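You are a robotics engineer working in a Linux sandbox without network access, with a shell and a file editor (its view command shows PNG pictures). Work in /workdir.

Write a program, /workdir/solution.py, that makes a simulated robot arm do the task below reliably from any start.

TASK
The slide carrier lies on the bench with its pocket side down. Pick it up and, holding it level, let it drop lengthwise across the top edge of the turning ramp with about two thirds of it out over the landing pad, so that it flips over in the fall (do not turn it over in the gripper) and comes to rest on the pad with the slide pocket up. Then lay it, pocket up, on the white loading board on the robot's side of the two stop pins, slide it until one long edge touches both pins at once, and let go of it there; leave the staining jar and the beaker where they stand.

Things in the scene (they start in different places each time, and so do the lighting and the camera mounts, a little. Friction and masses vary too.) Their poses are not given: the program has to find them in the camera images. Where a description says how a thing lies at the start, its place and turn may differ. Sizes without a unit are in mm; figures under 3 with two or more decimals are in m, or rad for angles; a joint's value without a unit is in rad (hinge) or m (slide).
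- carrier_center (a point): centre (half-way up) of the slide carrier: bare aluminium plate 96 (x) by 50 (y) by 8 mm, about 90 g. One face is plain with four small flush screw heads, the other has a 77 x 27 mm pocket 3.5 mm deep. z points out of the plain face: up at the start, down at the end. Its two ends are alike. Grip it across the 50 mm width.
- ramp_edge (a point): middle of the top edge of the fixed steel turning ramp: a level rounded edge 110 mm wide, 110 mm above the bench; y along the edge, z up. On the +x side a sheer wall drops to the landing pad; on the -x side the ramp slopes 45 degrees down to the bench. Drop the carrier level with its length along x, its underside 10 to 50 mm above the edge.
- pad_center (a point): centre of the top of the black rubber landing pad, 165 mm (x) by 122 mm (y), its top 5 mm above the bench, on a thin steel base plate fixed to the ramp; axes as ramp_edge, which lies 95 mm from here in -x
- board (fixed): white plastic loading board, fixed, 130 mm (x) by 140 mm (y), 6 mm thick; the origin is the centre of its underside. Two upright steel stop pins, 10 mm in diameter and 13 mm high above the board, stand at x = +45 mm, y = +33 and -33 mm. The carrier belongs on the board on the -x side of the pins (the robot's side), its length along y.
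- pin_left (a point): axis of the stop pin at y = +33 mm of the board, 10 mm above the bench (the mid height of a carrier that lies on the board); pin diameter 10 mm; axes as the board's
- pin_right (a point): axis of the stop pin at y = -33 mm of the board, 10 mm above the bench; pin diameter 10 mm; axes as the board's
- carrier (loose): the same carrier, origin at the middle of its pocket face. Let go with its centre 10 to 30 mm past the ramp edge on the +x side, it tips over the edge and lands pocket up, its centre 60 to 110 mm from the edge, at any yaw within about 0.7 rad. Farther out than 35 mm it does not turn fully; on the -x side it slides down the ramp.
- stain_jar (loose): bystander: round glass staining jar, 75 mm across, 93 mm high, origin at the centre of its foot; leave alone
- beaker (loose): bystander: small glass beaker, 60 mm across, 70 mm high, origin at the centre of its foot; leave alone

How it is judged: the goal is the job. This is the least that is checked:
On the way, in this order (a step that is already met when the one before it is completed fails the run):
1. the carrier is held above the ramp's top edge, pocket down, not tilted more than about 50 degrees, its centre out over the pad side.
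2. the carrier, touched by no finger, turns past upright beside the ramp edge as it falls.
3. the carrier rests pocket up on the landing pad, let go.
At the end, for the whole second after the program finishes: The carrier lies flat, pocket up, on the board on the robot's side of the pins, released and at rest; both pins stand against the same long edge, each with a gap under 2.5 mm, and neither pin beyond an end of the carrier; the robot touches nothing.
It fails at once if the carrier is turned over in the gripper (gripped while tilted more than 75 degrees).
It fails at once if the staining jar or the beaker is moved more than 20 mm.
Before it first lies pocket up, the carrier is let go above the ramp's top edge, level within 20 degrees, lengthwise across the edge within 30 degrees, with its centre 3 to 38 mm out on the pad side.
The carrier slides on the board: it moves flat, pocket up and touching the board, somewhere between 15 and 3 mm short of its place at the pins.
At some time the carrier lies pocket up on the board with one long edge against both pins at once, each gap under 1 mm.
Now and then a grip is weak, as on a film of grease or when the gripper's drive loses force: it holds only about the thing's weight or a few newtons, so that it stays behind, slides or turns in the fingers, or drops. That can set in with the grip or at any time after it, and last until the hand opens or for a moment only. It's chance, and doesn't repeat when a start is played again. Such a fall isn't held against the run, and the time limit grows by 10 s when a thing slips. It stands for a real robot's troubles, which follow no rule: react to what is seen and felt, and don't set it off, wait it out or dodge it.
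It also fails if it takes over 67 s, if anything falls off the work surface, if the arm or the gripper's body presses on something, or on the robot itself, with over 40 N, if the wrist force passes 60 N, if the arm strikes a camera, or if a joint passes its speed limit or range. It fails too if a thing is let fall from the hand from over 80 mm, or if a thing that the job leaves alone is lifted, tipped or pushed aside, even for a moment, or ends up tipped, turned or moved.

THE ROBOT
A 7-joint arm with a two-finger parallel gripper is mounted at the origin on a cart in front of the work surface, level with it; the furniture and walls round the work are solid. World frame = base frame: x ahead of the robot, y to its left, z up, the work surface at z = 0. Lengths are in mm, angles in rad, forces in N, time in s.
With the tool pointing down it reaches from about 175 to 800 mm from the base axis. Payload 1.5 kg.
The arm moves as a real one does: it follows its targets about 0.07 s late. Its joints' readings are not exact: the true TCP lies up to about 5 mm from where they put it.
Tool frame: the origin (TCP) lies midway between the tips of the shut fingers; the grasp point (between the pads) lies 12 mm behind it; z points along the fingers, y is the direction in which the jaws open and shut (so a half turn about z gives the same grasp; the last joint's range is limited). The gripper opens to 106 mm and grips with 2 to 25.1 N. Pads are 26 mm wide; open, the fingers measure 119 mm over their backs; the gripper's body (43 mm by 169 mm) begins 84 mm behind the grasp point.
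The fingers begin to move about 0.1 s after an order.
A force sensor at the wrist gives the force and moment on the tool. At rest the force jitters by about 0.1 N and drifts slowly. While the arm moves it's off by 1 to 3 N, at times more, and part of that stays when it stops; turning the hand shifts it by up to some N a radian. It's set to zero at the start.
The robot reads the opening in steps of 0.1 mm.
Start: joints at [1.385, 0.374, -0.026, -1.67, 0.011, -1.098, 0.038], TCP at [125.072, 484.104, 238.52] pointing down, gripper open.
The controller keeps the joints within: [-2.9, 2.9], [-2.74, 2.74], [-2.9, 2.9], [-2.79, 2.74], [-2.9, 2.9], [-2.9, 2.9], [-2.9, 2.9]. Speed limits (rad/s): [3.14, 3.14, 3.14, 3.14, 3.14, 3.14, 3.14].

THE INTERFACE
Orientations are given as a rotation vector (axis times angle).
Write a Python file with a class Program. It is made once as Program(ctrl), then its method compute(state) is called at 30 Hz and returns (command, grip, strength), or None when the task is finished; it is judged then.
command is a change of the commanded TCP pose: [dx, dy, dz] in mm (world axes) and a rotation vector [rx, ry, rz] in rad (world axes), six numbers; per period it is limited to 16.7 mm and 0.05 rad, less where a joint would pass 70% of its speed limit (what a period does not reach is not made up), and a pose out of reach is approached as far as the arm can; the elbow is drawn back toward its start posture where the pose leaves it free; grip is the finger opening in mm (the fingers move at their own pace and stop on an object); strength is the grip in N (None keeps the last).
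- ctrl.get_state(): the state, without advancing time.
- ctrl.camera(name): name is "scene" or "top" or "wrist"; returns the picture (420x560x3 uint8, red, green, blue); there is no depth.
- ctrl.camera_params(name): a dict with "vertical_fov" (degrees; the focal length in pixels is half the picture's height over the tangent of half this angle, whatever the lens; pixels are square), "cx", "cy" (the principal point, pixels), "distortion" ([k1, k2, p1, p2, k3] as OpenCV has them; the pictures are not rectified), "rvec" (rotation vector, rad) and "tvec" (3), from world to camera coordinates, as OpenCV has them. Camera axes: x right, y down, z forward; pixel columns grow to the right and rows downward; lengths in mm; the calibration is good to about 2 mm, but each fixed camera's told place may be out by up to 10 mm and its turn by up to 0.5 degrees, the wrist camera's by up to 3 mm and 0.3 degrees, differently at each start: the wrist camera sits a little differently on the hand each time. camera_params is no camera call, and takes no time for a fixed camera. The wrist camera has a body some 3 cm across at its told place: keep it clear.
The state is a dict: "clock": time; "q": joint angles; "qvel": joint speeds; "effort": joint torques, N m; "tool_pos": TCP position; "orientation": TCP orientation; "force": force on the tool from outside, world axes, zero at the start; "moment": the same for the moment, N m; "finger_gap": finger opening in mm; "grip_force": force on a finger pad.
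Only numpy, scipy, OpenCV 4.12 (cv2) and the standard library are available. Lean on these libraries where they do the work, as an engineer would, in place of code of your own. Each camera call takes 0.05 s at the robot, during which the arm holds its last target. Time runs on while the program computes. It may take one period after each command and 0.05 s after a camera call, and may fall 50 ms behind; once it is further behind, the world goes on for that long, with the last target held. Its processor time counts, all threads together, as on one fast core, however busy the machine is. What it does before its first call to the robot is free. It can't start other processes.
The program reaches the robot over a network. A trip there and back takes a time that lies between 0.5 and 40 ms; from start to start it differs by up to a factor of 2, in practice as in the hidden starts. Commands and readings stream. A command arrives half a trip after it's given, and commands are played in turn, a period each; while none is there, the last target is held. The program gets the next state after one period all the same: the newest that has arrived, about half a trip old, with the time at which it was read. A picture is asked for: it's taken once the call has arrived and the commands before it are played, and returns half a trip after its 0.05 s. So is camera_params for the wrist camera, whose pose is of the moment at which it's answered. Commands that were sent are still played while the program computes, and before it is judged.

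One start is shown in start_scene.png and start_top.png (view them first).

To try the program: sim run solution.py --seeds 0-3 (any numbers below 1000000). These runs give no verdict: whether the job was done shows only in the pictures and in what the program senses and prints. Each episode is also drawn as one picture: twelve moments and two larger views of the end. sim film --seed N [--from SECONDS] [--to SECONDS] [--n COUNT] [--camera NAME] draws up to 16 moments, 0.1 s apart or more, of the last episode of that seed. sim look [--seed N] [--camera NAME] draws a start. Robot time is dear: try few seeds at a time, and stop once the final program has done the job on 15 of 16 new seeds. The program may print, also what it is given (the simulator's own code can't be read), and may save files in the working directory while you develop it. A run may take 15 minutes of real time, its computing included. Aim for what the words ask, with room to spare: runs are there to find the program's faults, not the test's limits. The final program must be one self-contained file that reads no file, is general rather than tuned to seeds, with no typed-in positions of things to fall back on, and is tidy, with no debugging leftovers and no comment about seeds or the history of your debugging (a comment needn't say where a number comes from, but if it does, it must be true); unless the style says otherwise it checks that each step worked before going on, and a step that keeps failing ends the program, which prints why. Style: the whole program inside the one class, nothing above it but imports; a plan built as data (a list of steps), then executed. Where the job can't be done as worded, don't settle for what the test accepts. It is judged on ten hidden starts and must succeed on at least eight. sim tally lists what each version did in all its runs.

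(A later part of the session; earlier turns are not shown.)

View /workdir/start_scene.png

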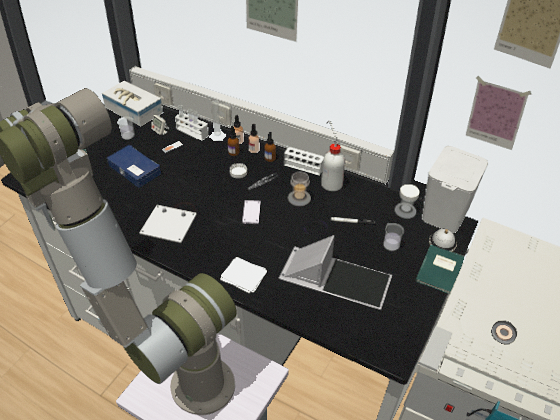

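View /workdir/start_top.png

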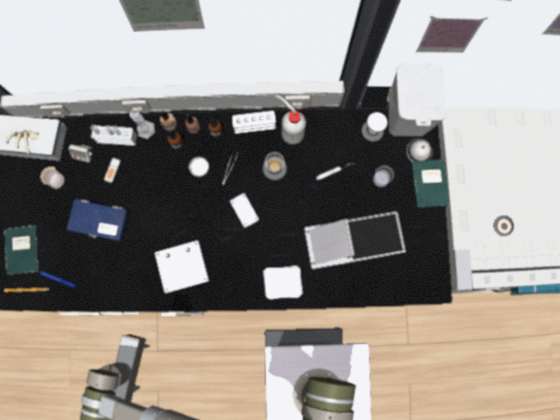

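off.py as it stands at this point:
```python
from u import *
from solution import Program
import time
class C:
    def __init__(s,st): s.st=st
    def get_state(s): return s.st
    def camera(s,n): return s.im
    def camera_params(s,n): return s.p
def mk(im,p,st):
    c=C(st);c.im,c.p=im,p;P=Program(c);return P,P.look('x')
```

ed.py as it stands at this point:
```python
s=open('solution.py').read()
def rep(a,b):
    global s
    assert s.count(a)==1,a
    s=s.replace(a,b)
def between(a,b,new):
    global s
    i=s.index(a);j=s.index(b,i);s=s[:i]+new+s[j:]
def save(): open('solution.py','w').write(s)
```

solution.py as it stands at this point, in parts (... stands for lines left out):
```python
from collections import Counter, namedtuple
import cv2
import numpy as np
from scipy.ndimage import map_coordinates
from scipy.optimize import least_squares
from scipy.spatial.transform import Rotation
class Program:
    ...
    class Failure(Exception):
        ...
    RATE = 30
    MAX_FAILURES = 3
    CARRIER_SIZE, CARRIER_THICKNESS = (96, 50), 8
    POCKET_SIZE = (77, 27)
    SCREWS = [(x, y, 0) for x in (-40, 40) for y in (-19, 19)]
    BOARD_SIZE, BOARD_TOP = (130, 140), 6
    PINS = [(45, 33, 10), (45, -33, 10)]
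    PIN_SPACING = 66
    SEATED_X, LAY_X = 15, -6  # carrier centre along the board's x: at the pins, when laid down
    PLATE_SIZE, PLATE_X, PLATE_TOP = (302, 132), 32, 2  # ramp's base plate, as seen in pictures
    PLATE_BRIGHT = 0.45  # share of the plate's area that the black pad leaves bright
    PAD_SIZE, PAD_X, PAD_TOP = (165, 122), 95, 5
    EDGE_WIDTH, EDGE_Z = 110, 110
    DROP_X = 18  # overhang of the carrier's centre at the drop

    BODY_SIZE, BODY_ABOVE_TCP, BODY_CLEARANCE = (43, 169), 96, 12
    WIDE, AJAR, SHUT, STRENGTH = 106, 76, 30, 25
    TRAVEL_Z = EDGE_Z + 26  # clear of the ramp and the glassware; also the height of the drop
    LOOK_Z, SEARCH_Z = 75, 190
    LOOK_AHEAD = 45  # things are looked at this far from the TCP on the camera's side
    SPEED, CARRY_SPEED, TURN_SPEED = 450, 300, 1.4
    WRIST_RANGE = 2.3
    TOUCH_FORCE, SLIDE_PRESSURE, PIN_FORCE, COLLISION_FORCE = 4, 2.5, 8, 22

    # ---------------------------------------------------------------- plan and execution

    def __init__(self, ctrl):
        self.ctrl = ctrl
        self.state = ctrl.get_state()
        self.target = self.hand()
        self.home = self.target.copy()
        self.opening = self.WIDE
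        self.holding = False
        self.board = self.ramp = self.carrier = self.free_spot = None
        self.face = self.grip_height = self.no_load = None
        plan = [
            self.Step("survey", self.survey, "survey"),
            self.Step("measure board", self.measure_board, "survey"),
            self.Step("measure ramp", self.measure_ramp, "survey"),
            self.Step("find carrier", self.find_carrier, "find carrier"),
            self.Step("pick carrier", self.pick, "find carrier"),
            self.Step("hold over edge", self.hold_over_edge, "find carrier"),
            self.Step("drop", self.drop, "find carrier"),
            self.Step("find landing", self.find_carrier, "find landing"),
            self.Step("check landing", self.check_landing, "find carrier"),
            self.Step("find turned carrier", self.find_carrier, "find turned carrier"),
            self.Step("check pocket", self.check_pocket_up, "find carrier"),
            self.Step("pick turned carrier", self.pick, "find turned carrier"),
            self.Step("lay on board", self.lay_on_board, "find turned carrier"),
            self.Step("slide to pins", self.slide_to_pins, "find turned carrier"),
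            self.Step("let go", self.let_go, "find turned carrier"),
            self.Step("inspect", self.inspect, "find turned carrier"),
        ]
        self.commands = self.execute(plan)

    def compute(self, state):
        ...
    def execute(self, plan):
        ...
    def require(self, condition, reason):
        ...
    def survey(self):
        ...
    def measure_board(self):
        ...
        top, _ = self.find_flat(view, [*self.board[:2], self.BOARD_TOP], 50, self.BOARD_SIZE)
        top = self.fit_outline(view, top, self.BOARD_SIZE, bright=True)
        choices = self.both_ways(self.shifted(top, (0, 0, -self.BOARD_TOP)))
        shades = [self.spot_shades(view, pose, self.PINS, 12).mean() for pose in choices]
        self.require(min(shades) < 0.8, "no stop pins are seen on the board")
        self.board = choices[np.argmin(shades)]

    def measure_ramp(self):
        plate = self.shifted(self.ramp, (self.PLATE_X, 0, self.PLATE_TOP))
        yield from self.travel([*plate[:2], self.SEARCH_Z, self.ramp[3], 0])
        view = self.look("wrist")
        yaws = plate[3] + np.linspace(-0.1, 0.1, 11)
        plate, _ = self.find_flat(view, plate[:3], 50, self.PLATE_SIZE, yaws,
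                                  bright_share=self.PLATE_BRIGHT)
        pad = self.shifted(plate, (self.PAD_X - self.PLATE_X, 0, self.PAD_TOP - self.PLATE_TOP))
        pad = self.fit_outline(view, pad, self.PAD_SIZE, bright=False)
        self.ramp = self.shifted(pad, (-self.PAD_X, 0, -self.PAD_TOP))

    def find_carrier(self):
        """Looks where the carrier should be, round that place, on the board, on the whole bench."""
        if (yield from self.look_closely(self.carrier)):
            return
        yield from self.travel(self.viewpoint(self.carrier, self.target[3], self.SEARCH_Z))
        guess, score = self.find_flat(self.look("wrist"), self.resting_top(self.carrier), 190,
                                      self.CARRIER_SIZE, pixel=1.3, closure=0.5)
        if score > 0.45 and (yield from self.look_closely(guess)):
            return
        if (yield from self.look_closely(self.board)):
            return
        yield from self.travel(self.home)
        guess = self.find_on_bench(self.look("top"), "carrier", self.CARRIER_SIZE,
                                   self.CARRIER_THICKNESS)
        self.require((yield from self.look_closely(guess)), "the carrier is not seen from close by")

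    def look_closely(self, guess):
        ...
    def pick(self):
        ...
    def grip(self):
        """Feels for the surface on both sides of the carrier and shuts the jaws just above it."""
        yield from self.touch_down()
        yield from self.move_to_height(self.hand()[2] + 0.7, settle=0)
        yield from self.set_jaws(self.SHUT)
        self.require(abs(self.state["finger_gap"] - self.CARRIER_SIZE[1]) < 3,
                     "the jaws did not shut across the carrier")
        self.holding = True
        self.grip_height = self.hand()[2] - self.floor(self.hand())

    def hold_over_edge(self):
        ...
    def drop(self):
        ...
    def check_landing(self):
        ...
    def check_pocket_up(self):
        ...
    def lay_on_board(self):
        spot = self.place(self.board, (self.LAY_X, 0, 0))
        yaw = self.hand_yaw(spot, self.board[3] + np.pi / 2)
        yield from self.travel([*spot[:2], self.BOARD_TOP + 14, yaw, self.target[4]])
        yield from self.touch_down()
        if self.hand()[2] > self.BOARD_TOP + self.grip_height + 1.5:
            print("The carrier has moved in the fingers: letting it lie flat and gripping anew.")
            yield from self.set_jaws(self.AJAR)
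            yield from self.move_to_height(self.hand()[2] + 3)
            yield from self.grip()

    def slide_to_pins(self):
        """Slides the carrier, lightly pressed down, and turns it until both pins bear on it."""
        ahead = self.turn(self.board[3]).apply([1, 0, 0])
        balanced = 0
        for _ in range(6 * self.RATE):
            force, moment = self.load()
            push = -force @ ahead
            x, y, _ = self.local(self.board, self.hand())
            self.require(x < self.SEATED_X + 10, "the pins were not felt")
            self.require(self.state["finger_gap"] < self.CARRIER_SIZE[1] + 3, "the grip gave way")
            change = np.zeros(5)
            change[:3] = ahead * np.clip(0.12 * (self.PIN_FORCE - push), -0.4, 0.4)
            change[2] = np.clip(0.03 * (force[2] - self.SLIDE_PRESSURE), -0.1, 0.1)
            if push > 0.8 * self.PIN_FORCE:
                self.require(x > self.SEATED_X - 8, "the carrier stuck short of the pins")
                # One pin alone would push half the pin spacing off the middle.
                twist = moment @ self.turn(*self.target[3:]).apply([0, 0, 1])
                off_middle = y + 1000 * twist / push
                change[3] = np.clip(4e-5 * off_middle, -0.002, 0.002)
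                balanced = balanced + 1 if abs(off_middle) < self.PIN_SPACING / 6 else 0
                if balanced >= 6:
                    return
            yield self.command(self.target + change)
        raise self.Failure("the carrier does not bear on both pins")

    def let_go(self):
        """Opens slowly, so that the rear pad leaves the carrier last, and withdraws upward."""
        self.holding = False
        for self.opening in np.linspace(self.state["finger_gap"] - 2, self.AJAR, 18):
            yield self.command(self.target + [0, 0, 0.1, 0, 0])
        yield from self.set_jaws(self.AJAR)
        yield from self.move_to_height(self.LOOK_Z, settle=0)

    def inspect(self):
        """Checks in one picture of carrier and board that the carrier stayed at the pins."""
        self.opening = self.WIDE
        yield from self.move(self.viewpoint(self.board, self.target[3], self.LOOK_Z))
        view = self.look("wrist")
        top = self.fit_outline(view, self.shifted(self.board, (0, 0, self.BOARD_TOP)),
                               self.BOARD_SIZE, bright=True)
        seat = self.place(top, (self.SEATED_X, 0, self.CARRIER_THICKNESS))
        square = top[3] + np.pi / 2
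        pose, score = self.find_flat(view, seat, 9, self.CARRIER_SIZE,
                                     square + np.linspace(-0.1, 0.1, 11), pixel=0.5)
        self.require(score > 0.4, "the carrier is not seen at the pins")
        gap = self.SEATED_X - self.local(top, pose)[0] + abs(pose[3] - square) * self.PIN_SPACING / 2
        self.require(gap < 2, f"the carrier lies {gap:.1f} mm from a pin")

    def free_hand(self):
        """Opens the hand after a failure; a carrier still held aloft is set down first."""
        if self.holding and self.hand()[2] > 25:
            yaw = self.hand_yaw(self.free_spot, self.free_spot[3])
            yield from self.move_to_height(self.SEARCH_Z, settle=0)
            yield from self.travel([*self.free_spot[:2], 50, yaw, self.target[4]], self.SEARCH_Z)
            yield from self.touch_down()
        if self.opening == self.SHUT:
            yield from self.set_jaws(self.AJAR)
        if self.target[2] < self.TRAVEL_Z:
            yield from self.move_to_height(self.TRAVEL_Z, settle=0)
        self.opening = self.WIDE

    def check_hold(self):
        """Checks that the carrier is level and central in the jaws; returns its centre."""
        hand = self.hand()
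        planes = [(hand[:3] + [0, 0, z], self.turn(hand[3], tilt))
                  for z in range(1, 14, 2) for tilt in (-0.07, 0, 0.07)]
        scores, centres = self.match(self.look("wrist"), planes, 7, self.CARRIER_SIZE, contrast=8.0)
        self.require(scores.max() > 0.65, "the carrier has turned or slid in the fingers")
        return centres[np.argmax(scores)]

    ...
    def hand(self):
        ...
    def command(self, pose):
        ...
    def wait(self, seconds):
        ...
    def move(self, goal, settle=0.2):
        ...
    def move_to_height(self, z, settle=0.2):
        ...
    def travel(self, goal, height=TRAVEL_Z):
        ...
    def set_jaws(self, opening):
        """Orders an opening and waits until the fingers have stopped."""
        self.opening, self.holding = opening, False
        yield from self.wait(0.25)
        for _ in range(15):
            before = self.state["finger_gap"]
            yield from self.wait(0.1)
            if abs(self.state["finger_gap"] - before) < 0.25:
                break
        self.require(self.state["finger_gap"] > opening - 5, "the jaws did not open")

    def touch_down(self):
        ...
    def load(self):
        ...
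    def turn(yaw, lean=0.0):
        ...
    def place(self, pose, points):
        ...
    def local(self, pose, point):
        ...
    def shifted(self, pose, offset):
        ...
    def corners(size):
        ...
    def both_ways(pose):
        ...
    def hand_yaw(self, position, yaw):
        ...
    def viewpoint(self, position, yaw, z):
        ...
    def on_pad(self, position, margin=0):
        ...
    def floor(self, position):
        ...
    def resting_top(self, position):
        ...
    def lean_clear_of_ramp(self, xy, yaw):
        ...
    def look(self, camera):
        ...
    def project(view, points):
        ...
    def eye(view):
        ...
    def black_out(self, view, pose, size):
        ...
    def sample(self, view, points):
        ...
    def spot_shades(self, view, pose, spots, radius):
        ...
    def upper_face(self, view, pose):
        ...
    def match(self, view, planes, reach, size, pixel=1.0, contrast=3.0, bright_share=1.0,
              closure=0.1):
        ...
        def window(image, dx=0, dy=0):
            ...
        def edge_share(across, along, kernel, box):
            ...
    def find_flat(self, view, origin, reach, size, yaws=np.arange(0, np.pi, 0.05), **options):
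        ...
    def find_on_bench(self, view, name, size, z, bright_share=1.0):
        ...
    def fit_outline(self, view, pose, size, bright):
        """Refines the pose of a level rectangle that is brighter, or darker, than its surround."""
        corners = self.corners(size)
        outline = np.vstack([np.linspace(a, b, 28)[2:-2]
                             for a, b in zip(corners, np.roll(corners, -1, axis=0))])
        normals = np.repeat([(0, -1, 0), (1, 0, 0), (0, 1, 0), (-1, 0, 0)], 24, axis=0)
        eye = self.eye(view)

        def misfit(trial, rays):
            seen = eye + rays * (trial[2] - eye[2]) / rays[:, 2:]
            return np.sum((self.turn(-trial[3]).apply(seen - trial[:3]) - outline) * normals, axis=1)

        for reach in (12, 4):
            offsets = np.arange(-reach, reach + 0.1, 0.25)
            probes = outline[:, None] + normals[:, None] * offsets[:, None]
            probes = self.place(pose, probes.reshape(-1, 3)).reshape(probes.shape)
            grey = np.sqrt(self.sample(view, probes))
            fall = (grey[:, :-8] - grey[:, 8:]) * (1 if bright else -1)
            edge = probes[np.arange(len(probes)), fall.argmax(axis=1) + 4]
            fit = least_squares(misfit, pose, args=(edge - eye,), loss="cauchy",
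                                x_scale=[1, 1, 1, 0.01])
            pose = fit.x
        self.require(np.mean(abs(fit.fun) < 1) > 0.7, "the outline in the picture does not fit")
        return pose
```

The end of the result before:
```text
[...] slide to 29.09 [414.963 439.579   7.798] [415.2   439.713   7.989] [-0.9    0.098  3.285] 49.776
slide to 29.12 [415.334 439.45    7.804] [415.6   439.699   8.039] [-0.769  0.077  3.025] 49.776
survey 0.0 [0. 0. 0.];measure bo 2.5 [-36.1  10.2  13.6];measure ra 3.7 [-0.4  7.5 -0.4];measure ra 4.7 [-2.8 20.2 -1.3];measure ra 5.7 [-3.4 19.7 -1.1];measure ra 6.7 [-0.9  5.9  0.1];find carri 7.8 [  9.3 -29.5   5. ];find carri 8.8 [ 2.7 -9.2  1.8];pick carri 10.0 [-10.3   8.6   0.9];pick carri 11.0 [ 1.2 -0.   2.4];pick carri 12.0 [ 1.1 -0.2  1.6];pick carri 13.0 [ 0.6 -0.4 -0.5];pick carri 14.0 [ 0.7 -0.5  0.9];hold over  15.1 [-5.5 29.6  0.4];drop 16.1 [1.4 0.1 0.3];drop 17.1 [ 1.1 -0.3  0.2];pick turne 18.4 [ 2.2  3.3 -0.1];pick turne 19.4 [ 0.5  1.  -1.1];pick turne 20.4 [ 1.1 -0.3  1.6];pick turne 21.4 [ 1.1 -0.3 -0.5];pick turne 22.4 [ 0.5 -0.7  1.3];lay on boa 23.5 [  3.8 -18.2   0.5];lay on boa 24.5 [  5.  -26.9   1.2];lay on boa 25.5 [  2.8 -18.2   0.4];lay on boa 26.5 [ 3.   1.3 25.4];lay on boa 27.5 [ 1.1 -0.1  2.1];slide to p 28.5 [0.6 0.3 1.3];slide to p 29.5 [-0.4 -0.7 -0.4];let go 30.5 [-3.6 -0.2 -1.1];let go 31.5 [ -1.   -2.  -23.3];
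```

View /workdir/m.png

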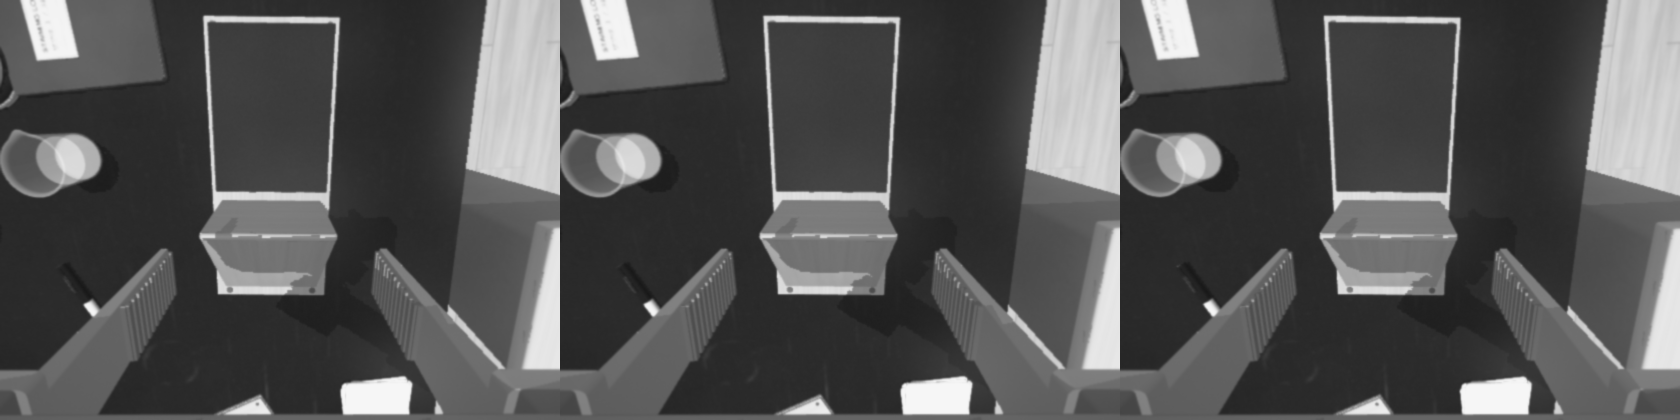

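```bash
cd /workdir; cat > t3.py <<'E'
from off import *
import solution
ls=solution.least_squares
def L(*a,**k):
    r=ls(*a,**k);print('   ',r.x,r.nfev,np.median(r.fun.reshape(4,-1),1),(abs(r.fun)<1).reshape(4,-1).mean(1));return r
solution.least_squares=L
for f in sorted(glob.glob('d/r_*')):
  pics,log,B,M=pickle.load(open(f,'rb'))
  for n,g,m,st in pics:
    if n=='measure ramp':
        P=Program(C(st));v=P.View(g.astype('f4'),m)
        q,s=P.find_flat(v,P.place(M,(32,0,2)),50,P.PLATE_SIZE,M[3]+np.linspace(-.1,.1,11),bright_share=.45);print(f,P.local(M,q),s)
        P.fit_outline(v,P.shifted(q,(63,0,3)),P.PAD_SIZE,False) if 0 else None
        try:P.fit_outline(v,P.shifted(q,(63,0,3)),P.PAD_SIZE,False)
        except Exception as e:print(e)
        q,s=P.find_flat(v,P.place(M,(95,0,5)),50,P.PAD_SIZE,M[3]+np.linspace(-.1,.1,11),bright_share=0,pixel=1.5);print('  pad',P.local(M,q),s)
E
python3 t3.py
```

```text
d/r_216867622.pkl [32.  0.  2.] 0.7744594216346741
    [568.364 -66.652   6.079  -1.432] 4 [ 0.017 -0.004 -0.028 -0.02 ] [1. 1. 1. 1.]
    [568.357 -66.656   6.07   -1.432] 3 [-0.006 -0.001  0.01   0.006] [1. 1. 1. 1.]
  pad [95.  0.  5.] 0.9839906096458435
d/r_216873223.pkl [33. -0.  2.] 0.7572236657142639
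    [ 486.585 -154.175    4.563   -1.841] 8 [-0.061  0.015 -0.006 -0.008] [1. 1. 1. 1.]
    [ 486.622 -154.166    4.594   -1.842] 4 [-0.192  0.03  -0.059 -0.006] [1. 1. 1. 1.]
  pad [95.  0.  5.] 0.9870253205299377
d/r_216881567.pkl [33. -0.  2.] 0.7512324452400208
    [ 497.651 -228.301    6.299   -1.774] 8 [ 0.041 -0.01  -0.05  -0.004] [1. 1. 1. 1.]
    [ 497.619 -228.288    6.317   -1.774] 4 [-0.037  0.003  0.03  -0.012] [1. 1. 1. 1.]
  pad [95.  0.  5.] 0.9902698993682861
d/r_216902544.pkl [33.  0.  2.] 0.7802088260650635
    [ 470.629 -304.166    6.127   -1.625] 8 [-0.144  0.054 -0.065 -0.004] [1. 1. 1. 1.]
    [ 470.561 -304.165    6.165   -1.625] 4 [-0.074 -0.011 -0.065 -0.006] [1. 1. 1. 1.]
  pad [95.  0.  5.] 0.9916666746139526
d/r_216902544.pkl [33.  0.  2.] 0.7709129452705383
    [ 470.521 -304.239    6.107   -1.625] 8 [-0.004 -0.014  0.043  0.07 ] [1.    1.    1.    0.958]
    [ 470.555 -304.244    6.019   -1.624] 4 [-0.077  0.024 -0.022  0.015] [1.    1.    1.    0.958]
  pad [95.  0.  5.] 0.9916666746139526
d/r_216902544.pkl [33.  0.  2.] 0.7729189395904541
    [ 470.549 -304.183    6.212   -1.625] 8 [-0.018  0.029 -0.025  0.016] [1. 1. 1. 1.]
    [ 470.515 -304.183    6.26    -1.625] 4 [-0.059 -0.001 -0.003  0.012] [1. 1. 1. 1.]
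  pad [95.  0.  5.] 0.9931434392929077
```

```bash
cd /workdir; python3 - <<'E'
from ed import *
between('    def measure_ramp','        pad = self.fit_outline','''    def measure_ramp(self):
        spot = self.place(self.ramp, (self.PLATE_X, 0, 0))
        yield from self.travel([*spot[:2], self.SEARCH_Z, self.ramp[3], 0])
        view = self.look("wrist")
        pad = self.shifted(self.ramp, (self.PAD_X, 0, self.PAD_TOP))
        pad, _ = self.find_flat(view, pad[:3], 50, self.PAD_SIZE,
                                pad[3] + np.linspace(-0.1, 0.1, 21), pixel=1.5, bright_share=0)
''')
rep('for reach in (12, 4):','for reach, loss in ((12, "soft_l1"), (8, "soft_l1"), (4, "cauchy")):')
rep('loss="cauchy",\n','loss=loss,\n')
rep('flat > 80','flat > 85')
rep('self.hand()[2] + 0.7, settle=0)','self.hand()[2] + self.TIP_CLEARANCE, settle=0.1)')
rep('    WIDE, AJAR','    TIP_CLEARANCE = 2.2  # keeps the rubber fingertips off the surface that the carrier lies on\n    WIDE, AJAR')
rep('''        if self.hand()[2] > self.BOARD_TOP + self.grip_height + 1.5:
            print("The carrier has moved in the fingers: letting it lie flat and gripping anew.")
            yield from self.set_jaws(self.AJAR)
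            yield from self.move_to_height(self.hand()[2] + 3)
            yield from self.grip()
''','''        if abs(self.hand()[2] - self.BOARD_TOP - self.grip_height) > 1.3:
            print("The carrier has moved in the fingers: letting it lie flat and gripping anew.")
            yield from self.ease_off_and_open()
            yield from self.move_to_height(self.hand()[2] + 3)
            yield from self.grip()
''')
rep('''        if self.opening == self.SHUT:
            yield from self.set_jaws(self.AJAR)
''','''        if self.opening == self.SHUT:
            yield from self.ease_off_and_open()
''')
rep('''    def check_hold''','''    def ease_off_and_open(self):
        """Takes the load off the fingers first: opening on a surface, a fingertip would wedge."""
        self.holding = False
        yield from self.wait(0.15)
        yield from self.move([*(self.hand()[:3] + [0, 0, 1.5]), *self.target[3:]], settle=0.1)
        yield from self.set_jaws(self.AJAR)

    def check_hold''')
between('        """Orders an opening and waits','        self.require(self.state["finger_gap"] > opening','''        """Moves the fingers until they stop, giving way upward if they bear on something."""
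        self.opening, self.holding = opening, False
        gaps = []
        while len(gaps) < 10 or (np.ptp(gaps[-4:]) > 0.25 and len(gaps) < 2 * self.RATE):
            rise = 0.5 if self.state["force"][2] > 1.5 * self.TOUCH_FORCE else 0
            yield self.command(self.target + [0, 0, rise, 0, 0])
            gaps.append(self.state["finger_gap"])
''')
between('        felt = 0\n','    def load','''        felt = 0
        while felt < 2:
            self.require(self.target[2] > -10, "no surface was felt")
            felt = felt + 1 if self.load()[0][2] > self.TOUCH_FORCE else 0
            step = 0.6 if self.hand()[2] > self.floor(self.target) + 7 else 0.3
            yield self.command(self.target - [0, 0, 0 if felt else step, 0, 0])
        yield self.command(np.r_[self.target[:2], self.hand()[2] - 0.5, self.target[3:]])
        yield from self.wait(0.1)

''')
rep('''            change[:3] = ahead * np.clip(0.12 * (self.PIN_FORCE - push), -0.4, 0.4)
            change[2] = np.clip(0.03 * (force[2] - self.SLIDE_PRESSURE), -0.1, 0.1)
            if push > 0.8 * self.PIN_FORCE:
                self.require(x > self.SEATED_X - 8, "the carrier stuck short of the pins")
''','''            change[:3] = ahead * np.clip(0.12 * (self.PIN_FORCE - push), -0.4, 0.4)
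            change[2] = np.clip(0.03 * (force[2] - self.SLIDE_PRESSURE), -0.1, 0.15)
            if push > max(0.8 * self.PIN_FORCE, force[2]) and x > self.SEATED_X - 8:
''')
rep('= 4, 2.5, 8, 22','= 3.5, 2, 8, 22')
rep('''        """Looks where the carrier should be, round that place, on the board, on the whole bench."""
''','''        """Looks where the carrier should be, round that place, on the board, on the whole bench."""
''')
save()
E
cat > t3.py <<'E'
from off import *
rg=np.random.default_rng(0)
for f in sorted(glob.glob('d/r_*')):
  pics,log,B,M=pickle.load(open(f,'rb'))
  for n,g,m,st in pics:
    if n in('measure ramp','measure board'):
        P=Program(C(st));v=P.View(g.astype('f4'),m);P.look=lambda c:v;P.travel=lambda *a:iter(());E=[]
        for i in range(15):
            d=rg.uniform(-1,1,4)*[25,25,6,.05];P.ramp=M+d;P.board=B+d
            try: list(P.measure_ramp() if 'ramp' in n else P.measure_board());E.append(P.ramp-M if 'ramp' in n else P.board-B)
            except P.Failure as e: print(e)
        print(n,abs(np.array(E)).max(0))
E
python3 t3.py; cat solution.py dbg_tail.py > dbg.py; sim run dbg.py --seeds 1-1; sim run dbg.py --seeds 3-6
```

```text
measure board [0.027 0.025 0.03  0.   ]
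measure ramp [0.021 0.011 0.068 0.   ]
measure board [0.011 0.023 0.037 0.   ]
measure ramp [0.031 0.015 0.048 0.   ]
measure board [0.035 0.029 0.07  0.   ]
measure ramp [0.039 0.015 0.086 0.   ]
measure board [0.281 0.558 0.306 0.002]
measure ramp [0.071 0.04  0.053 0.   ]
measure board [0.059 0.094 0.068 0.001]
measure ramp [0.059 0.049 0.246 0.001]
measure board [0.032 0.021 0.106 0.   ]
measure ramp [0.05  0.018 0.04  0.001]
seed 1: ran (35.03 s, 1.82 s of it while the program computed)
  peaks (forces smoothed over 0.04 s; joint_speed as a share of its limit): {'wrist_N': 8.21, 'joint_speed': 0.42}
  printed:
      0.2 survey [ 466.21 -222.65   10.      1.52] 0.66 [479.35 279.43  14.     0.14] 0.79 [528.56 123.84  10.75   0.45] 0.71
      3.5 measure board [491.29 260.67   6.     0.14] 0.88
      7.6 measure ramp [ 469.82 -304.04    9.     -1.63] 0.97
      10.7 find carrier [535.92 106.3    9.6    0.45] 0.99
      15.0 pick carrier hold 0.91 [0. 1. 7.] lean 0.00 gh 3.6
      17.6 hold over edge hold 0.79 [-0.  1.  7.] lean 0.00 gh 3.6
      19.4 find landing [86.94  1.74 13.54  0.02] 0.93 pocket 0.94
      19.9 find turned carrier [ 472.78 -295.26   14.6     1.53] 0.94 pocket 0.91
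      24.2 pick turned carrier hold 0.95 [0. 1. 7.] lean 0.00 gh 3.3
      31.6 slide to pins [16.07 -0.71  7.53] dyaw 0.001 [-6.59 -1.44  4.71] [-0.12  1.16  0.03]
      33.6 inspect [15.   -4.5   8.    0.13] 0.80
    Done: the carrier lies pocket up against both pins.
    /workdir/d/r_217142044.pkl
seed 1 drawn, picture: /workdir/pics/film_17_1.png
1 run
seed 3: ran (34.63 s, 1.71 s of it while the program computed)
  peaks (forces smoothed over 0.04 s; joint_speed as a share of its limit): {'wrist_N': 8.83, 'joint_speed': 0.37}
  printed:
      0.2 survey [ 512.66 -171.41    7.14    1.38] 0.64 [542.78 359.43  14.     0.14] 0.77 [454.53 190.12  16.     0.09] 0.71
      3.5 measure board [549.96 364.96  10.     0.13] 0.86
      7.7 measure ramp [ 497.12 -228.56    8.14   -1.78] 0.97
      10.6 find carrier [457.91 196.49  10.23   0.08] 0.96
      15.0 pick carrier hold 0.92 [-1. -1.  7.] lean 0.00 gh 3.5
      17.4 hold over edge hold 0.79 [ 1. -1.  9.] lean 0.00 gh 3.5
      19.1 find landing [87.92 -5.06 18.02 -0.11] 0.92 pocket 0.55
      19.6 find turned carrier [ 494.43 -219.37   15.23    1.27] 0.99 pocket 0.55
      23.9 pick turned carrier hold 0.91 [ 1. -1.  9.] lean 0.00 gh 3.5
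      31.2 slide to pins [13.82 -0.5   6.71] dyaw 0.001 [-6.88 -1.51  5.27] [-0.26  1.2   0.03]
      33.1 inspect [14.67 -2.    8.    0.  ] 0.86
    Done: the carrier lies pocket up against both pins.
    /workdir/d/r_217186021.pkl
seed 4: ran (34.35 s, 1.97 s of it while the program computed)
  peaks (forces smoothed over 0.04 s; joint_speed as a share of its limit): {'wrist_N': 9.16, 'joint_speed': 0.38}
  printed:
      0.2 survey [ 454.29 -198.41   10.      1.38] 0.68 [453.51 449.54  10.     0.11] 0.76 [576.84 148.07  16.     2.71] 0.75
      3.3 measure board [466.4  446.67   5.     0.12] 0.82
      7.5 measure ramp [ 452.71 -270.21   10.33   -1.77] 0.90
      9.7 find carrier [591.73 142.14   6.32   2.72] 0.99
      14.2 pick carrier hold 0.96 [ 0. -1.  5.] lean 0.00 gh 3.3
      16.4 hold over edge hold 0.86 [ 0. -1.  5.] lean 0.00 gh 3.3
      18.1 find landing [85.59  0.29 18.31 -0.02] 0.90 pocket 0.68
      18.6 find turned carrier [ 455.61 -258.18   13.32    1.37] 0.92 pocket 0.80
      23.0 pick turned carrier hold 0.90 [0. 0. 5.] lean 0.00 gh 3.3
      30.9 slide to pins [13.35 -0.62 10.29] dyaw 0.001 [-6.76 -1.52  5.31] [-0.3   1.29  0.02]
      32.9 inspect [15.  -0.5  8.   0. ] 0.78
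    Done: the carrier lies pocket up against both pins.
    /workdir/d/r_217191087.pkl
seed 5: ran (34.54 s, 1.68 s of it while the program computed)
  peaks (forces smoothed over 0.04 s; joint_speed as a share of its limit): {'wrist_N': 10.1, 'joint_speed': 0.4}
  printed:
      0.2 survey [ 454.44 -149.8    10.      1.3 ] 0.67 [347.08 416.85  13.    -0.  ] 0.75 [501.91 251.    14.67   2.92] 0.74
      2.6 measure board [353.08 418.85   6.     0.  ] 0.91
      6.8 measure ramp [ 436.76 -218.45   10.71   -1.85] 0.89
      9.5 find carrier [509.41 248.12   7.4    2.93] 0.88
      14.0 pick carrier hold 0.94 [-1. -2.  5.] lean 0.00 gh 3.4
      16.3 hold over edge hold 0.89 [-1. -2.  5.] lean 0.00 gh 3.4
      18.1 find landing [ 86.4  -10.27  18.85  -0.19] 0.99 pocket 0.83
      18.6 find turned carrier [ 430.4  -204.77   16.4     1.1 ] 0.89 pocket 0.78
      23.0 pick turned carrier hold 0.95 [-1. -1.  5.] lean 0.00 gh 3.4
      31.1 slide to pins [12.57 -0.24  8.62] dyaw -0.002 [-6.9  -0.55  4.51] [-0.1   1.23 -0.04]
      33.0 inspect [14.5 -2.5  8.   0. ] 0.58
    Done: the carrier lies pocket up against both pins.
    /workdir/d/r_217186514.pkl
seed 6: ran (33.67 s, 1.67 s of it while the program computed)
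  peaks (forces smoothed over 0.04 s; joint_speed as a share of its limit): {'wrist_N': 8.95, 'joint_speed': 0.49}
  printed:
      0.2 survey [ 456.45 -184.87    4.67    1.49] 0.63 [405.14 266.72  14.     0.26] 0.81 [593.14 143.15  10.44   3.02] 0.71
      3.1 measure board [410.99 267.95  10.     0.28] 0.91
      7.5 measure ramp [ 443.7  -246.86    7.67   -1.67] 1.00
      9.9 find carrier [594.27 144.    10.97   3.02] 0.91
      14.3 pick carrier hold 0.93 [-0. -2.  9.] lean 0.00 gh 3.3
      16.4 hold over edge hold 0.92 [-0. -2.  9.] lean 0.00 gh 3.3
      18.1 find landing [84.57  1.63 18.21  0.04] 0.93 pocket 0.76
      18.7 find turned carrier [ 446.43 -234.32   15.97    1.51] 0.91 pocket 0.81
      23.1 pick turned carrier hold 0.95 [ 1. -1.  9.] lean 0.00 gh 3.3
      30.2 slide to pins [13.66 -0.72  5.55] dyaw 0.006 [-7.28 -1.49  3.59] [-0.19  1.34  0.02]
      32.2 inspect [15.   -3.5   8.    0.13] 0.80
    Done: the carrier lies pocket up against both pins.
    /workdir/d/r_217187951.pkl
seed 3 drawn, picture: /workdir/pics/film_21_3.png
seed 4 drawn, picture: /workdir/pics/film_21_4.png
seed 5 drawn, picture: /workdir/pics/film_21_5.png
seed 6 drawn, picture: /workdir/pics/film_21_6.png
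4 run
```

```bash
cd /workdir; sim film --seed 5 --from 16.2 --to 17.3 --n 12 --camera wrist; python3 -c "
from off import *
for f in ('d/r_217186514.pkl','d/r_217142044.pkl'):
  pics,log,B,M=pickle.load(open(f,'rb'));P=Program(C(log[0][1]))
  i=[l[0] for l in log].index('slide to pins');j=[l[0] for l in log].index('inspect')
  for l in log[i-8:j:4]: print(l[0][:6],P.local(B,l[1]['tool_pos']),P.local(B,l[2]),l[1]['force'],l[1]['finger_gap'])
"; ls -t pics | head -1; cp pics/$(ls -t pics | head -1) m.png
```

View /workdir/m.png

View /workdir/pics/film_17_1.png

```text
picture: /workdir/pics/part_0_5.png
lay on [-4.918 -0.104  8.335] [-6.     0.     7.051] [-0.681 -0.116  1.323] 49.674
lay on [-4.433  0.186  8.261] [-6.     0.     7.761] [-1.581 -1.047  6.57 ] 49.674
slide  [-4.339  0.236  8.311] [-5.6   -0.     7.801] [-0.644 -0.645  2.722] 49.674
slide  [-4.302  0.225  8.34 ] [-4.    -0.     7.936] [-1.278 -0.255  3.386] 49.674
slide  [-2.633  0.403  8.35 ] [-2.4   -0.     8.154] [-1.318 -0.128  3.007] 49.674
slide  [-1.117  0.133  8.371] [-0.8   -0.     8.292] [-0.967  0.181  2.51 ] 49.674
slide  [ 0.472 -0.163  8.389] [ 0.8   -0.     8.415] [-0.933 -0.187  2.161] 49.674
slide  [ 2.033 -0.357  8.408] [ 2.4  -0.    8.46] [-1.287 -0.129  1.371] 49.674
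slide  [ 3.631 -0.436  8.42 ] [ 4.   -0.    8.48] [-0.951 -0.35   1.694] 49.674
slide  [ 5.232 -0.433  8.441] [ 5.6   -0.     8.466] [-0.548 -0.561  1.124] 49.674
slide  [ 6.828 -0.394  8.45 ] [ 7.2   -0.     8.425] [-0.267 -0.41   0.723] 49.674
slide  [ 8.443 -0.347  8.458] [ 8.8   -0.     8.371] [-0.377 -0.179  0.903] 49.674
slide  [10.063 -0.285  8.465] [10.4   -0.     8.313] [-0.465 -0.128  0.976] 49.674
slide  [11.695 -0.237  8.47 ] [12.   -0.    8.28] [-0.251  0.136  1.39 ] 49.674
slide  [12.478 -0.215  8.485] [13.6   -0.     8.365] [-1.818 -0.229  2.669] 49.674
slide  [12.526 -0.217  8.521] [15.199 -0.     8.719] [-4.644 -0.655  5.078] 49.674
slide  [12.567 -0.239  8.572] [16.002 -0.     9.234] [-6.794 -0.682  5.587] 49.674
let go [12.572 -0.241  8.625] [16.416 -0.     9.649] [-6.873 -0.472  3.881] 49.674
let go [12.579 -0.246  8.66 ] [16.416 -0.    10.049] [-6.589 -0.433  2.501] 49.674
let go [13.727 -0.167  8.637] [16.416 -0.    10.449] [-3.214 -0.314 -0.575] 52.428000000000004
let go [16.859 -0.26   9.879] [16.416 -0.    10.849] [-1.638  0.305 -0.864] 58.751999999999995
let go [19.684 -0.578 11.012] [16.416 -0.    11.249] [-0.252 -0.513 -0.165] 65.38199999999999
let go [18.74  -0.706 11.124] [16.416 -0.    11.349] [-0.165 -0.786 -0.417] 72.01199999999999
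let go [18.138 -0.347 11.401] [16.416 -0.    11.349] [ 0.007 -0.262 -0.056] 75.684
let go [17.871 -0.193 11.683] [16.416 -0.    12.256] [-0.171 -0.347  0.091] 75.99000000000001
let go [16.679 -1.027 13.111] [16.416 -0.    31.486] [ 0.077 -0.504 -1.997] 75.99000000000001
let go [16.927 -1.032 35.165] [16.416 -0.    60.274] [ 1.384  1.562 -0.266] 75.99000000000001
let go [18.406  0.356 65.082] [16.416 -0.    73.751] [0.674 1.44  0.716] 75.99000000000001
lay on [-4.966 -0.382  7.321] [-6.     0.     6.161] [-1.088  1.186 -0.302] 49.674
lay on [-4.639 -0.362  7.175] [-6.     0.     6.675] [-2.389  1.236  5.563] 49.674
slide  [-4.646 -0.359  7.164] [-5.6   -0.     6.799] [-2.14   1.22   5.206] 49.674
slide  [-4.627 -0.366  7.209] [-4.    -0.     7.162] [-1.778  1.462  3.132] 49.674
slide  [-3.317 -0.071  7.239] [-2.4   -0.     7.314] [-1.69   1.047  1.798] 49.674
slide  [-1.562  0.128  7.252] [-0.8   -0.     7.391] [-1.25   1.176  1.405] 49.674
slide  [ 0.182 -0.057  7.257] [ 0.8   -0.     7.391] [-1.903  1.203  0.774] 49.674
slide  [ 1.894 -0.344  7.274] [ 2.4   -0.     7.354] [-1.419  0.882  0.683] 49.674
slide  [ 3.577 -0.433  7.281] [ 4.    -0.     7.273] [-1.44   1.145  0.637] 49.674
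slide  [ 5.252 -0.443  7.286] [ 5.6   -0.     7.176] [-1.953  1.261  0.156] 49.674
slide  [ 6.924 -0.442  7.281] [ 7.2   -0.     7.101] [-1.357  1.219  0.367] 49.674
slide  [ 8.579 -0.474  7.281] [ 8.8   -0.     7.024] [-1.278  1.116  0.422] 49.674
slide  [10.224 -0.517  7.269] [10.4   -0.     6.986] [-1.288  1.098  1.028] 49.674
slide  [11.836 -0.611  7.271] [12.    -0.     7.001] [-1.883  1.397  1.135] 49.674
slide  [13.439 -0.734  7.283] [13.6   -0.     7.025] [-1.898  1.079  1.331] 49.674
slide  [15.033 -0.755  7.287] [15.2   -0.     7.049] [-1.371  0.58   1.315] 49.674
slide  [15.962 -0.668  7.309] [16.8   -0.     7.146] [-2.817  0.716  2.679] 49.674
slide  [16.021 -0.685  7.36 ] [18.4   -0.     7.558] [-5.537  0.355  5.445] 49.674
slide  [16.056 -0.7    7.441] [19.416 -0.     8.146] [-7.269  0.161  5.982] 49.674
slide  [16.066 -0.698  7.501] [20.153 -0.     8.628] [-7.37   0.07   4.423] 49.674
let go [16.076 -0.713  7.549] [20.507 -0.     9.016] [-7.693 -0.162  3.729] 49.674
let go [16.078 -0.716  7.57 ] [20.507 -0.     9.416] [-7.586 -0.012  3.093] 49.674
let go [18.181 -0.723  7.865] [20.507 -0.     9.816] [-4.342  0.2   -0.818] 54.264
let go [21.375  0.012  8.656] [20.507 -0.    10.216] [-1.902  0.743 -0.881] 60.792
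let go [23.467  0.193 10.577] [20.507 -0.    10.616] [-1.323  1.111  0.208] 67.422
let go [23.16  -0.224 11.094] [20.507 -0.    10.616] [-1.422  1.146  0.183] 74.05199999999999
let go [22.888 -0.455 11.123] [20.507 -0.    10.616] [-1.414  1.279  0.137] 75.88799999999999
let go [22.72  -0.509 11.126] [20.507 -0.    14.18 ] [-1.311  1.158 -0.117] 75.99000000000001
let go [19.807 -1.452 16.46 ] [20.507 -0.    37.987] [-1.146  0.643 -0.96 ] 75.99000000000001
let go [20.506 -1.253 44.036] [20.507 -0.    65.034] [-1.293  2.08   1.646] 75.99000000000001
part_0_5.png
```

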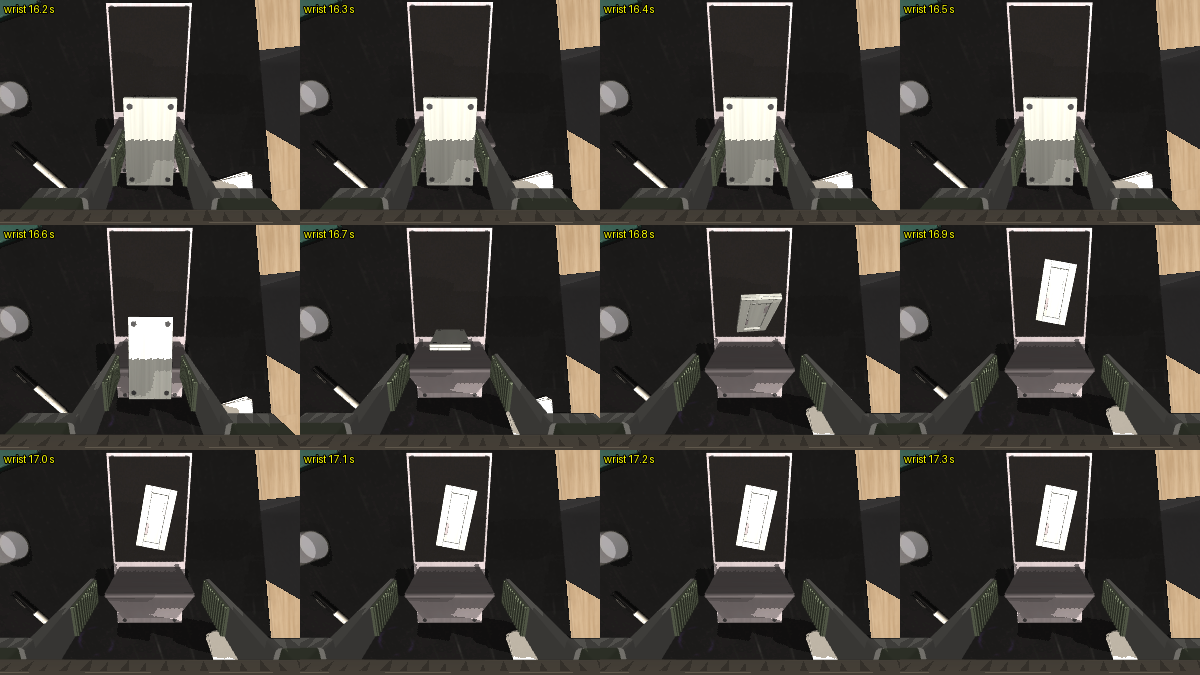

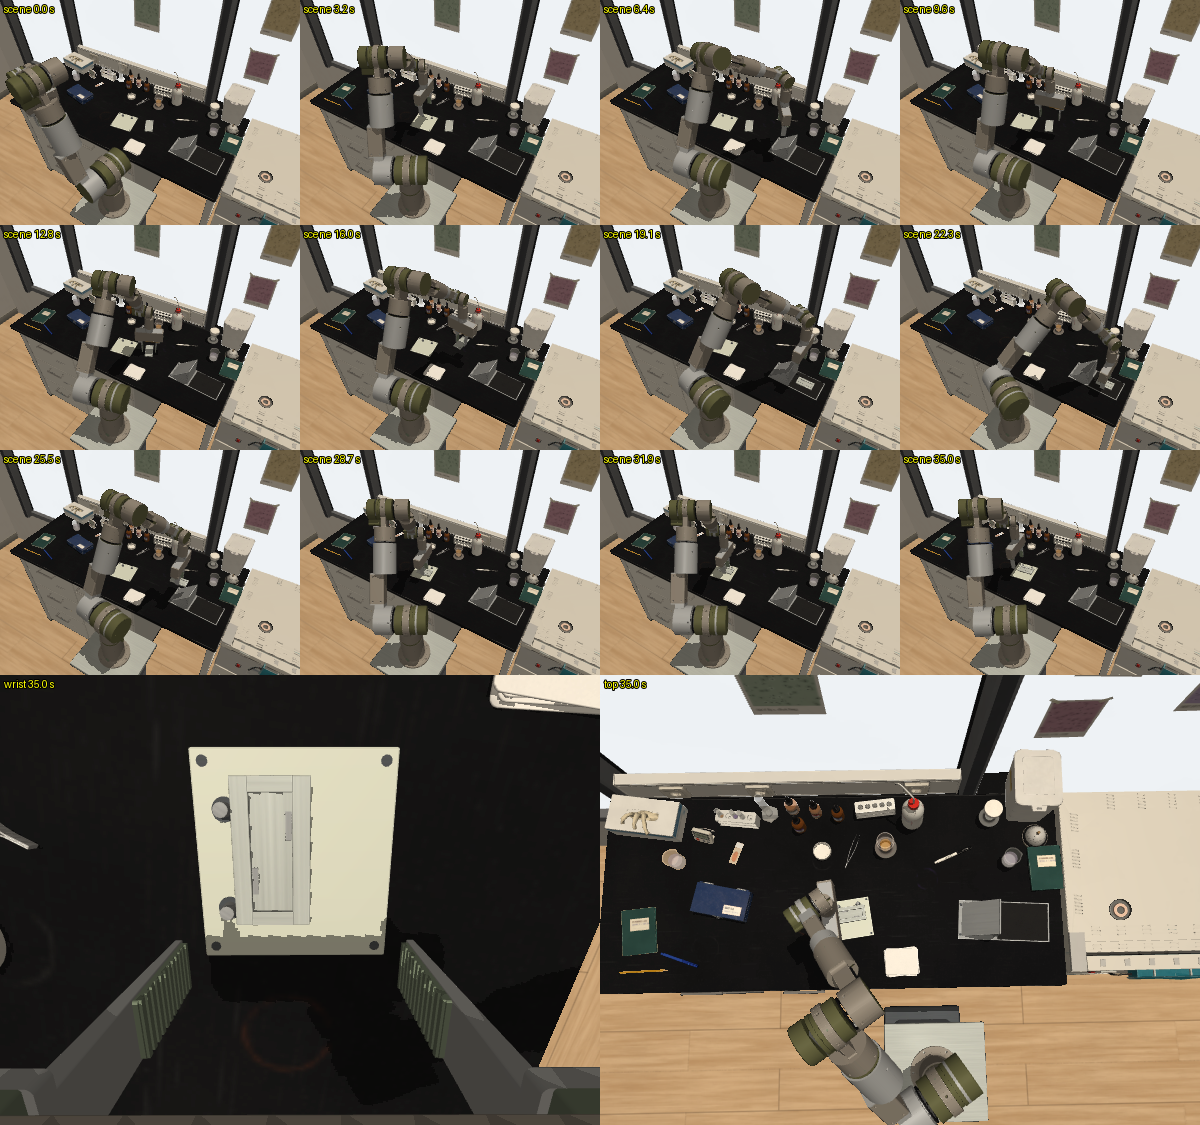

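```bash
cd /workdir; python3 - <<'E'
from ed import *
rep('[0, 0, 0.1, 0, 0]','[0, 0, 0.04, 0, 0]')
rep('''        self.require(score > 0.4, "the carrier is not seen at the pins")''','''        self.require(score > 0.35 and self.upper_face(view, pose) == "pocket",
                     "the carrier is not seen pocket up at the pins")''')
save()
E
cat > inj.sh <<'E'
# name seed condition
(cat solution.py dbg_tail.py; echo "    $3") > inj_$1.py; sim run inj_$1.py --seeds $2-$2 | grep -v -e ' survey' -e ' measure' -e '^1 run' -e printed > inj_$1.txt; echo "== $1"; cat inj_$1.txt
E
bash inj.sh B 10 "def FAULT(s): return s.cur=='hold over edge' and s.local(s.ramp,s.hand())[0]>-90"
bash inj.sh C 11 "def FAULT(s): return s.cur=='lay on board' and s.local(s.ramp,s.hand())[0]<-10"
bash inj.sh D 12 "def FAULT(s): return s.cur=='lay on board' and s.hand()[2]<125"
bash inj.sh E 13 "def FAULT(s): return s.cur=='lay on board' and s.local(s.ramp,s.hand())[0]<55"
bash inj.sh F 14 "def lean_clear_of_ramp(s,xy,yaw): return .35 if s.cur=='pick turned carrier' else 0"
```

```text
== B
seed 10: ran (52.73 s, 3.88 s of it while the program computed)
  peaks (forces smoothed over 0.04 s; joint_speed as a share of its limit): {'wrist_N': 8.52, 'joint_speed': 0.54}
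      10.0 find carrier [550.7   80.     7.64   2.79] 0.99
      14.5 pick carrier hold 0.94 [0. 1. 5.] lean 0.00 gh 3.6
    INJECT hold over edge [ 488.97 -103.66  136.69   -0.96   -0.  ]
    16.1 s: 'hold over edge' failed: the carrier slipped out of the fingers
      26.6 find carrier [ 457.87 -159.94   15.64    0.2 ] 0.47 pocket 0.30 [ 392.89 -148.17    9.64    1.77] 0.36 [409.72 317.71  10.97   1.62] 0.51 pocket 0.20 [427.56  15.44  12.62   1.84] 0.76 [429.22   2.39   7.64   1.85] 0.96
      30.9 pick carrier hold 0.88 [1.   1.   0.93] lean 0.00 gh 3.3
      34.8 hold over edge hold 0.86 [2. 1. 7.] lean 0.00 gh 3.3
      36.5 find landing [ 88.47 -16.    18.16  -0.14] 0.98 pocket 0.77
      37.1 find turned carrier [ 444.58 -294.42   16.64    1.63] 0.91 pocket 0.81
      41.5 pick turned carrier hold 0.89 [-0.  1.  5.] lean 0.00 gh 3.4
      49.3 slide to pins [15.81 -0.38  9.  ] dyaw 0.001 [-6.94 -0.77  4.49] [0.04 1.33 0.02]
      51.2 inspect [14.5 -4.5  8.   0. ] 0.91 pocket 0.94
    Done: the carrier lies pocket up against both pins.
    /workdir/d/r_217307153.pkl
seed 10 drawn, picture: /workdir/pics/film_22_10.png
== C
seed 11: ran (39.37 s, 1.92 s of it while the program computed)
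  peaks (forces smoothed over 0.04 s; joint_speed as a share of its limit): {'wrist_N': 9.99, 'joint_speed': 0.42}
      10.1 find carrier [489.33  78.01   8.     2.67] 1.00
      14.5 pick carrier hold 0.88 [ 0. -2.  5.] lean 0.00 gh 3.2
      16.3 hold over edge hold 0.90 [ 1. -2.  7.] lean 0.00 gh 3.2
      18.0 find landing [84.31 -1.03 16.24  0.01] 0.92 pocket 0.63
      18.6 find turned carrier [ 396.64 -253.22   13.      1.35] 0.95 pocket 0.80
      22.9 pick turned carrier hold 0.88 [ 1. -1.  7.] lean 0.00 gh 3.3
    INJECT lay on board [ 418.58 -155.64  136.48   -1.72   -0.  ]
    24.3 s: 'lay on board' failed: the carrier slipped out of the fingers
      25.7 find turned carrier [447.47  29.35  10.     0.94] 0.90 pocket 0.70
      30.6 pick turned carrier hold 0.89 [-3. -2.  5.] lean 0.00 gh 3.5
      36.0 slide to pins [12.28 -0.43  8.75] dyaw 0.001 [-6.79 -0.8   4.77] [-0.16  1.22  0.02]
      37.9 inspect [15.5 -5.5  8.   0. ] 0.82 pocket 0.90
    Done: the carrier lies pocket up against both pins.
    /workdir/d/r_217371334.pkl
seed 11 drawn, picture: /workdir/pics/film_23_11.png
== D
seed 12: ran (51.38 s, 2.94 s of it while the program computed)
  peaks (forces smoothed over 0.04 s; joint_speed as a share of its limit): {'wrist_N': 8.78, 'joint_speed': 0.42}
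      10.1 find carrier [595.4  195.05  12.55   2.82] 0.88
      14.6 pick carrier hold 0.97 [-0. -1.  9.] lean 0.00 gh 3.2
      17.1 hold over edge hold 0.94 [-0. -1.  9.] lean 0.00 gh 3.2
      18.8 find landing [102.23  60.33  18.45   0.49] 0.86 pocket 0.75
      19.6 find turned carrier [ 501.27 -299.06   19.55    1.83] 0.87 pocket 0.89
      23.9 pick turned carrier hold 0.91 [-1. -1.  9.] lean 0.00 gh 8.0
    INJECT lay on board [432.14 424.79 122.56  -1.43   0.  ]
    28.5 s: 'lay on board' failed: the carrier slipped out of the fingers
      37.0 find turned carrier [468.42 446.88  17.88   1.72] 0.52 pocket 0.08 [470.92 449.18  16.55   1.72] 0.36 [426.51 379.78  16.55   0.14] 0.53 pocket 0.10 [159.44 594.99  10.     2.84] 0.43
    37.0 s: 'find turned carrier' failed: the carrier is not seen on the bench
      39.4 find turned carrier [439.32 428.74  16.55   1.82] 0.63 pocket 0.92
      43.5 pick turned carrier hold 0.87 [2.99 0.   6.79] lean 0.00 gh 3.6
      47.9 slide to pins [14.09 -0.4   5.76] dyaw 0.002 [-6.72 -1.67  5.01] [-0.25  1.21  0.04]
      49.9 inspect [14.5 -0.   8.   0. ] 0.82 pocket 0.89
    Done: the carrier lies pocket up against both pins.
    /workdir/d/r_217444162.pkl
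seed 12 drawn, picture: /workdir/pics/film_24_12.png
== E
seed 13: ran (59.14 s, 2.78 s of it while the program computed)
  peaks (forces smoothed over 0.04 s; joint_speed as a share of its limit): {'wrist_N': 9.83, 'joint_speed': 0.48}
      10.4 find carrier [514.85 165.82  10.28   2.9 ] 0.95
      14.9 pick carrier hold 0.86 [-2. -3.  7.] lean 0.00 gh 3.5
      17.0 hold over edge hold 0.84 [-2. -3.  7.] lean 0.00 gh 3.5
      18.7 find landing [84.87  1.19 13.65  0.1 ] 0.97 pocket 0.74
      19.2 find turned carrier [ 453.66 -143.07   15.28    1.36] 0.91 pocket 0.79
      23.6 pick turned carrier hold 0.97 [-1. -2.  7.] lean 0.00 gh 3.3
    INJECT lay on board [ 459.44 -109.86  136.16   -1.75   -0.  ]
    24.7 s: 'lay on board' failed: the carrier slipped out of the fingers
      36.4 find turned carrier [452.1   -4.13   7.28   1.2 ] 0.51 pocket 0.36 [345.07  70.92   6.28   0.01] 0.42 [561.96 428.9   20.28   1.84] 0.49 pocket 0.04 [ 471.63 -134.13   12.      1.7 ] 0.71 [ 460.5  -141.63   15.28    1.7 ] 0.88
    36.4 s: 'check pocket' failed: the carrier lies pocket down
      37.0 find carrier [ 460.63 -142.62   15.28    1.7 ] 0.91
      41.5 pick carrier hold 0.91 [-1. -2.  7.] lean 0.00 gh 3.3
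      42.2 hold over edge hold 0.89 [-2. -2.  7.] lean 0.00 gh 3.3
      43.9 find landing [89.2  -6.35 13.65 -0.1 ] 0.95 pocket 0.74
      44.5 find turned carrier [ 444.95 -145.94   15.28    1.16] 0.87 pocket 0.86
      48.8 pick turned carrier hold 0.89 [-1. -2.  7.] lean 0.00 gh 3.4
      55.7 slide to pins [11.78 -0.6   7.1 ] dyaw 0.001 [-6.72 -2.2   5.54] [-0.37  1.18  0.04]
      57.6 inspect [15.33 -1.33  8.    0.  ] 0.79 pocket 0.86
    Done: the carrier lies pocket up against both pins.
    /workdir/d/r_217527622.pkl
seed 13 drawn, picture: /workdir/pics/film_25_13.png
== F
seed 14: ran (33.82 s, 1.97 s of it while the program computed)
  peaks (forces smoothed over 0.04 s; joint_speed as a share of its limit): {'wrist_N': 8.66, 'joint_speed': 0.46}
      9.9 find carrier [492.48  21.14   9.63   0.36] 0.95
      14.4 pick carrier hold 0.79 [ 1.   -2.    4.93] lean 0.00 gh 3.5
      16.7 hold over edge hold 0.89 [-0. -2.  7.] lean 0.00 gh 3.5
      18.4 find landing [82.89  2.06 13.85  0.06] 0.91 pocket 0.89
      19.0 find turned carrier [ 447.22 -253.99   14.63    1.75] 0.96 pocket 0.91
      23.0 pick turned carrier hold 0.79 [ 1.   -2.    0.93] lean 0.35 gh 6.3
      30.4 slide to pins [12.19 -0.03 10.5 ] dyaw -0.005 [-6.96 -1.15  4.24] [0.05 1.08 0.35]
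      32.3 inspect [14.5  -3.5   8.    0.13] 0.81 pocket 0.85
    Done: the carrier lies pocket up against both pins.
    /workdir/d/r_217584517.pkl
seed 14 drawn, picture: /workdir/pics/film_26_14.png
```

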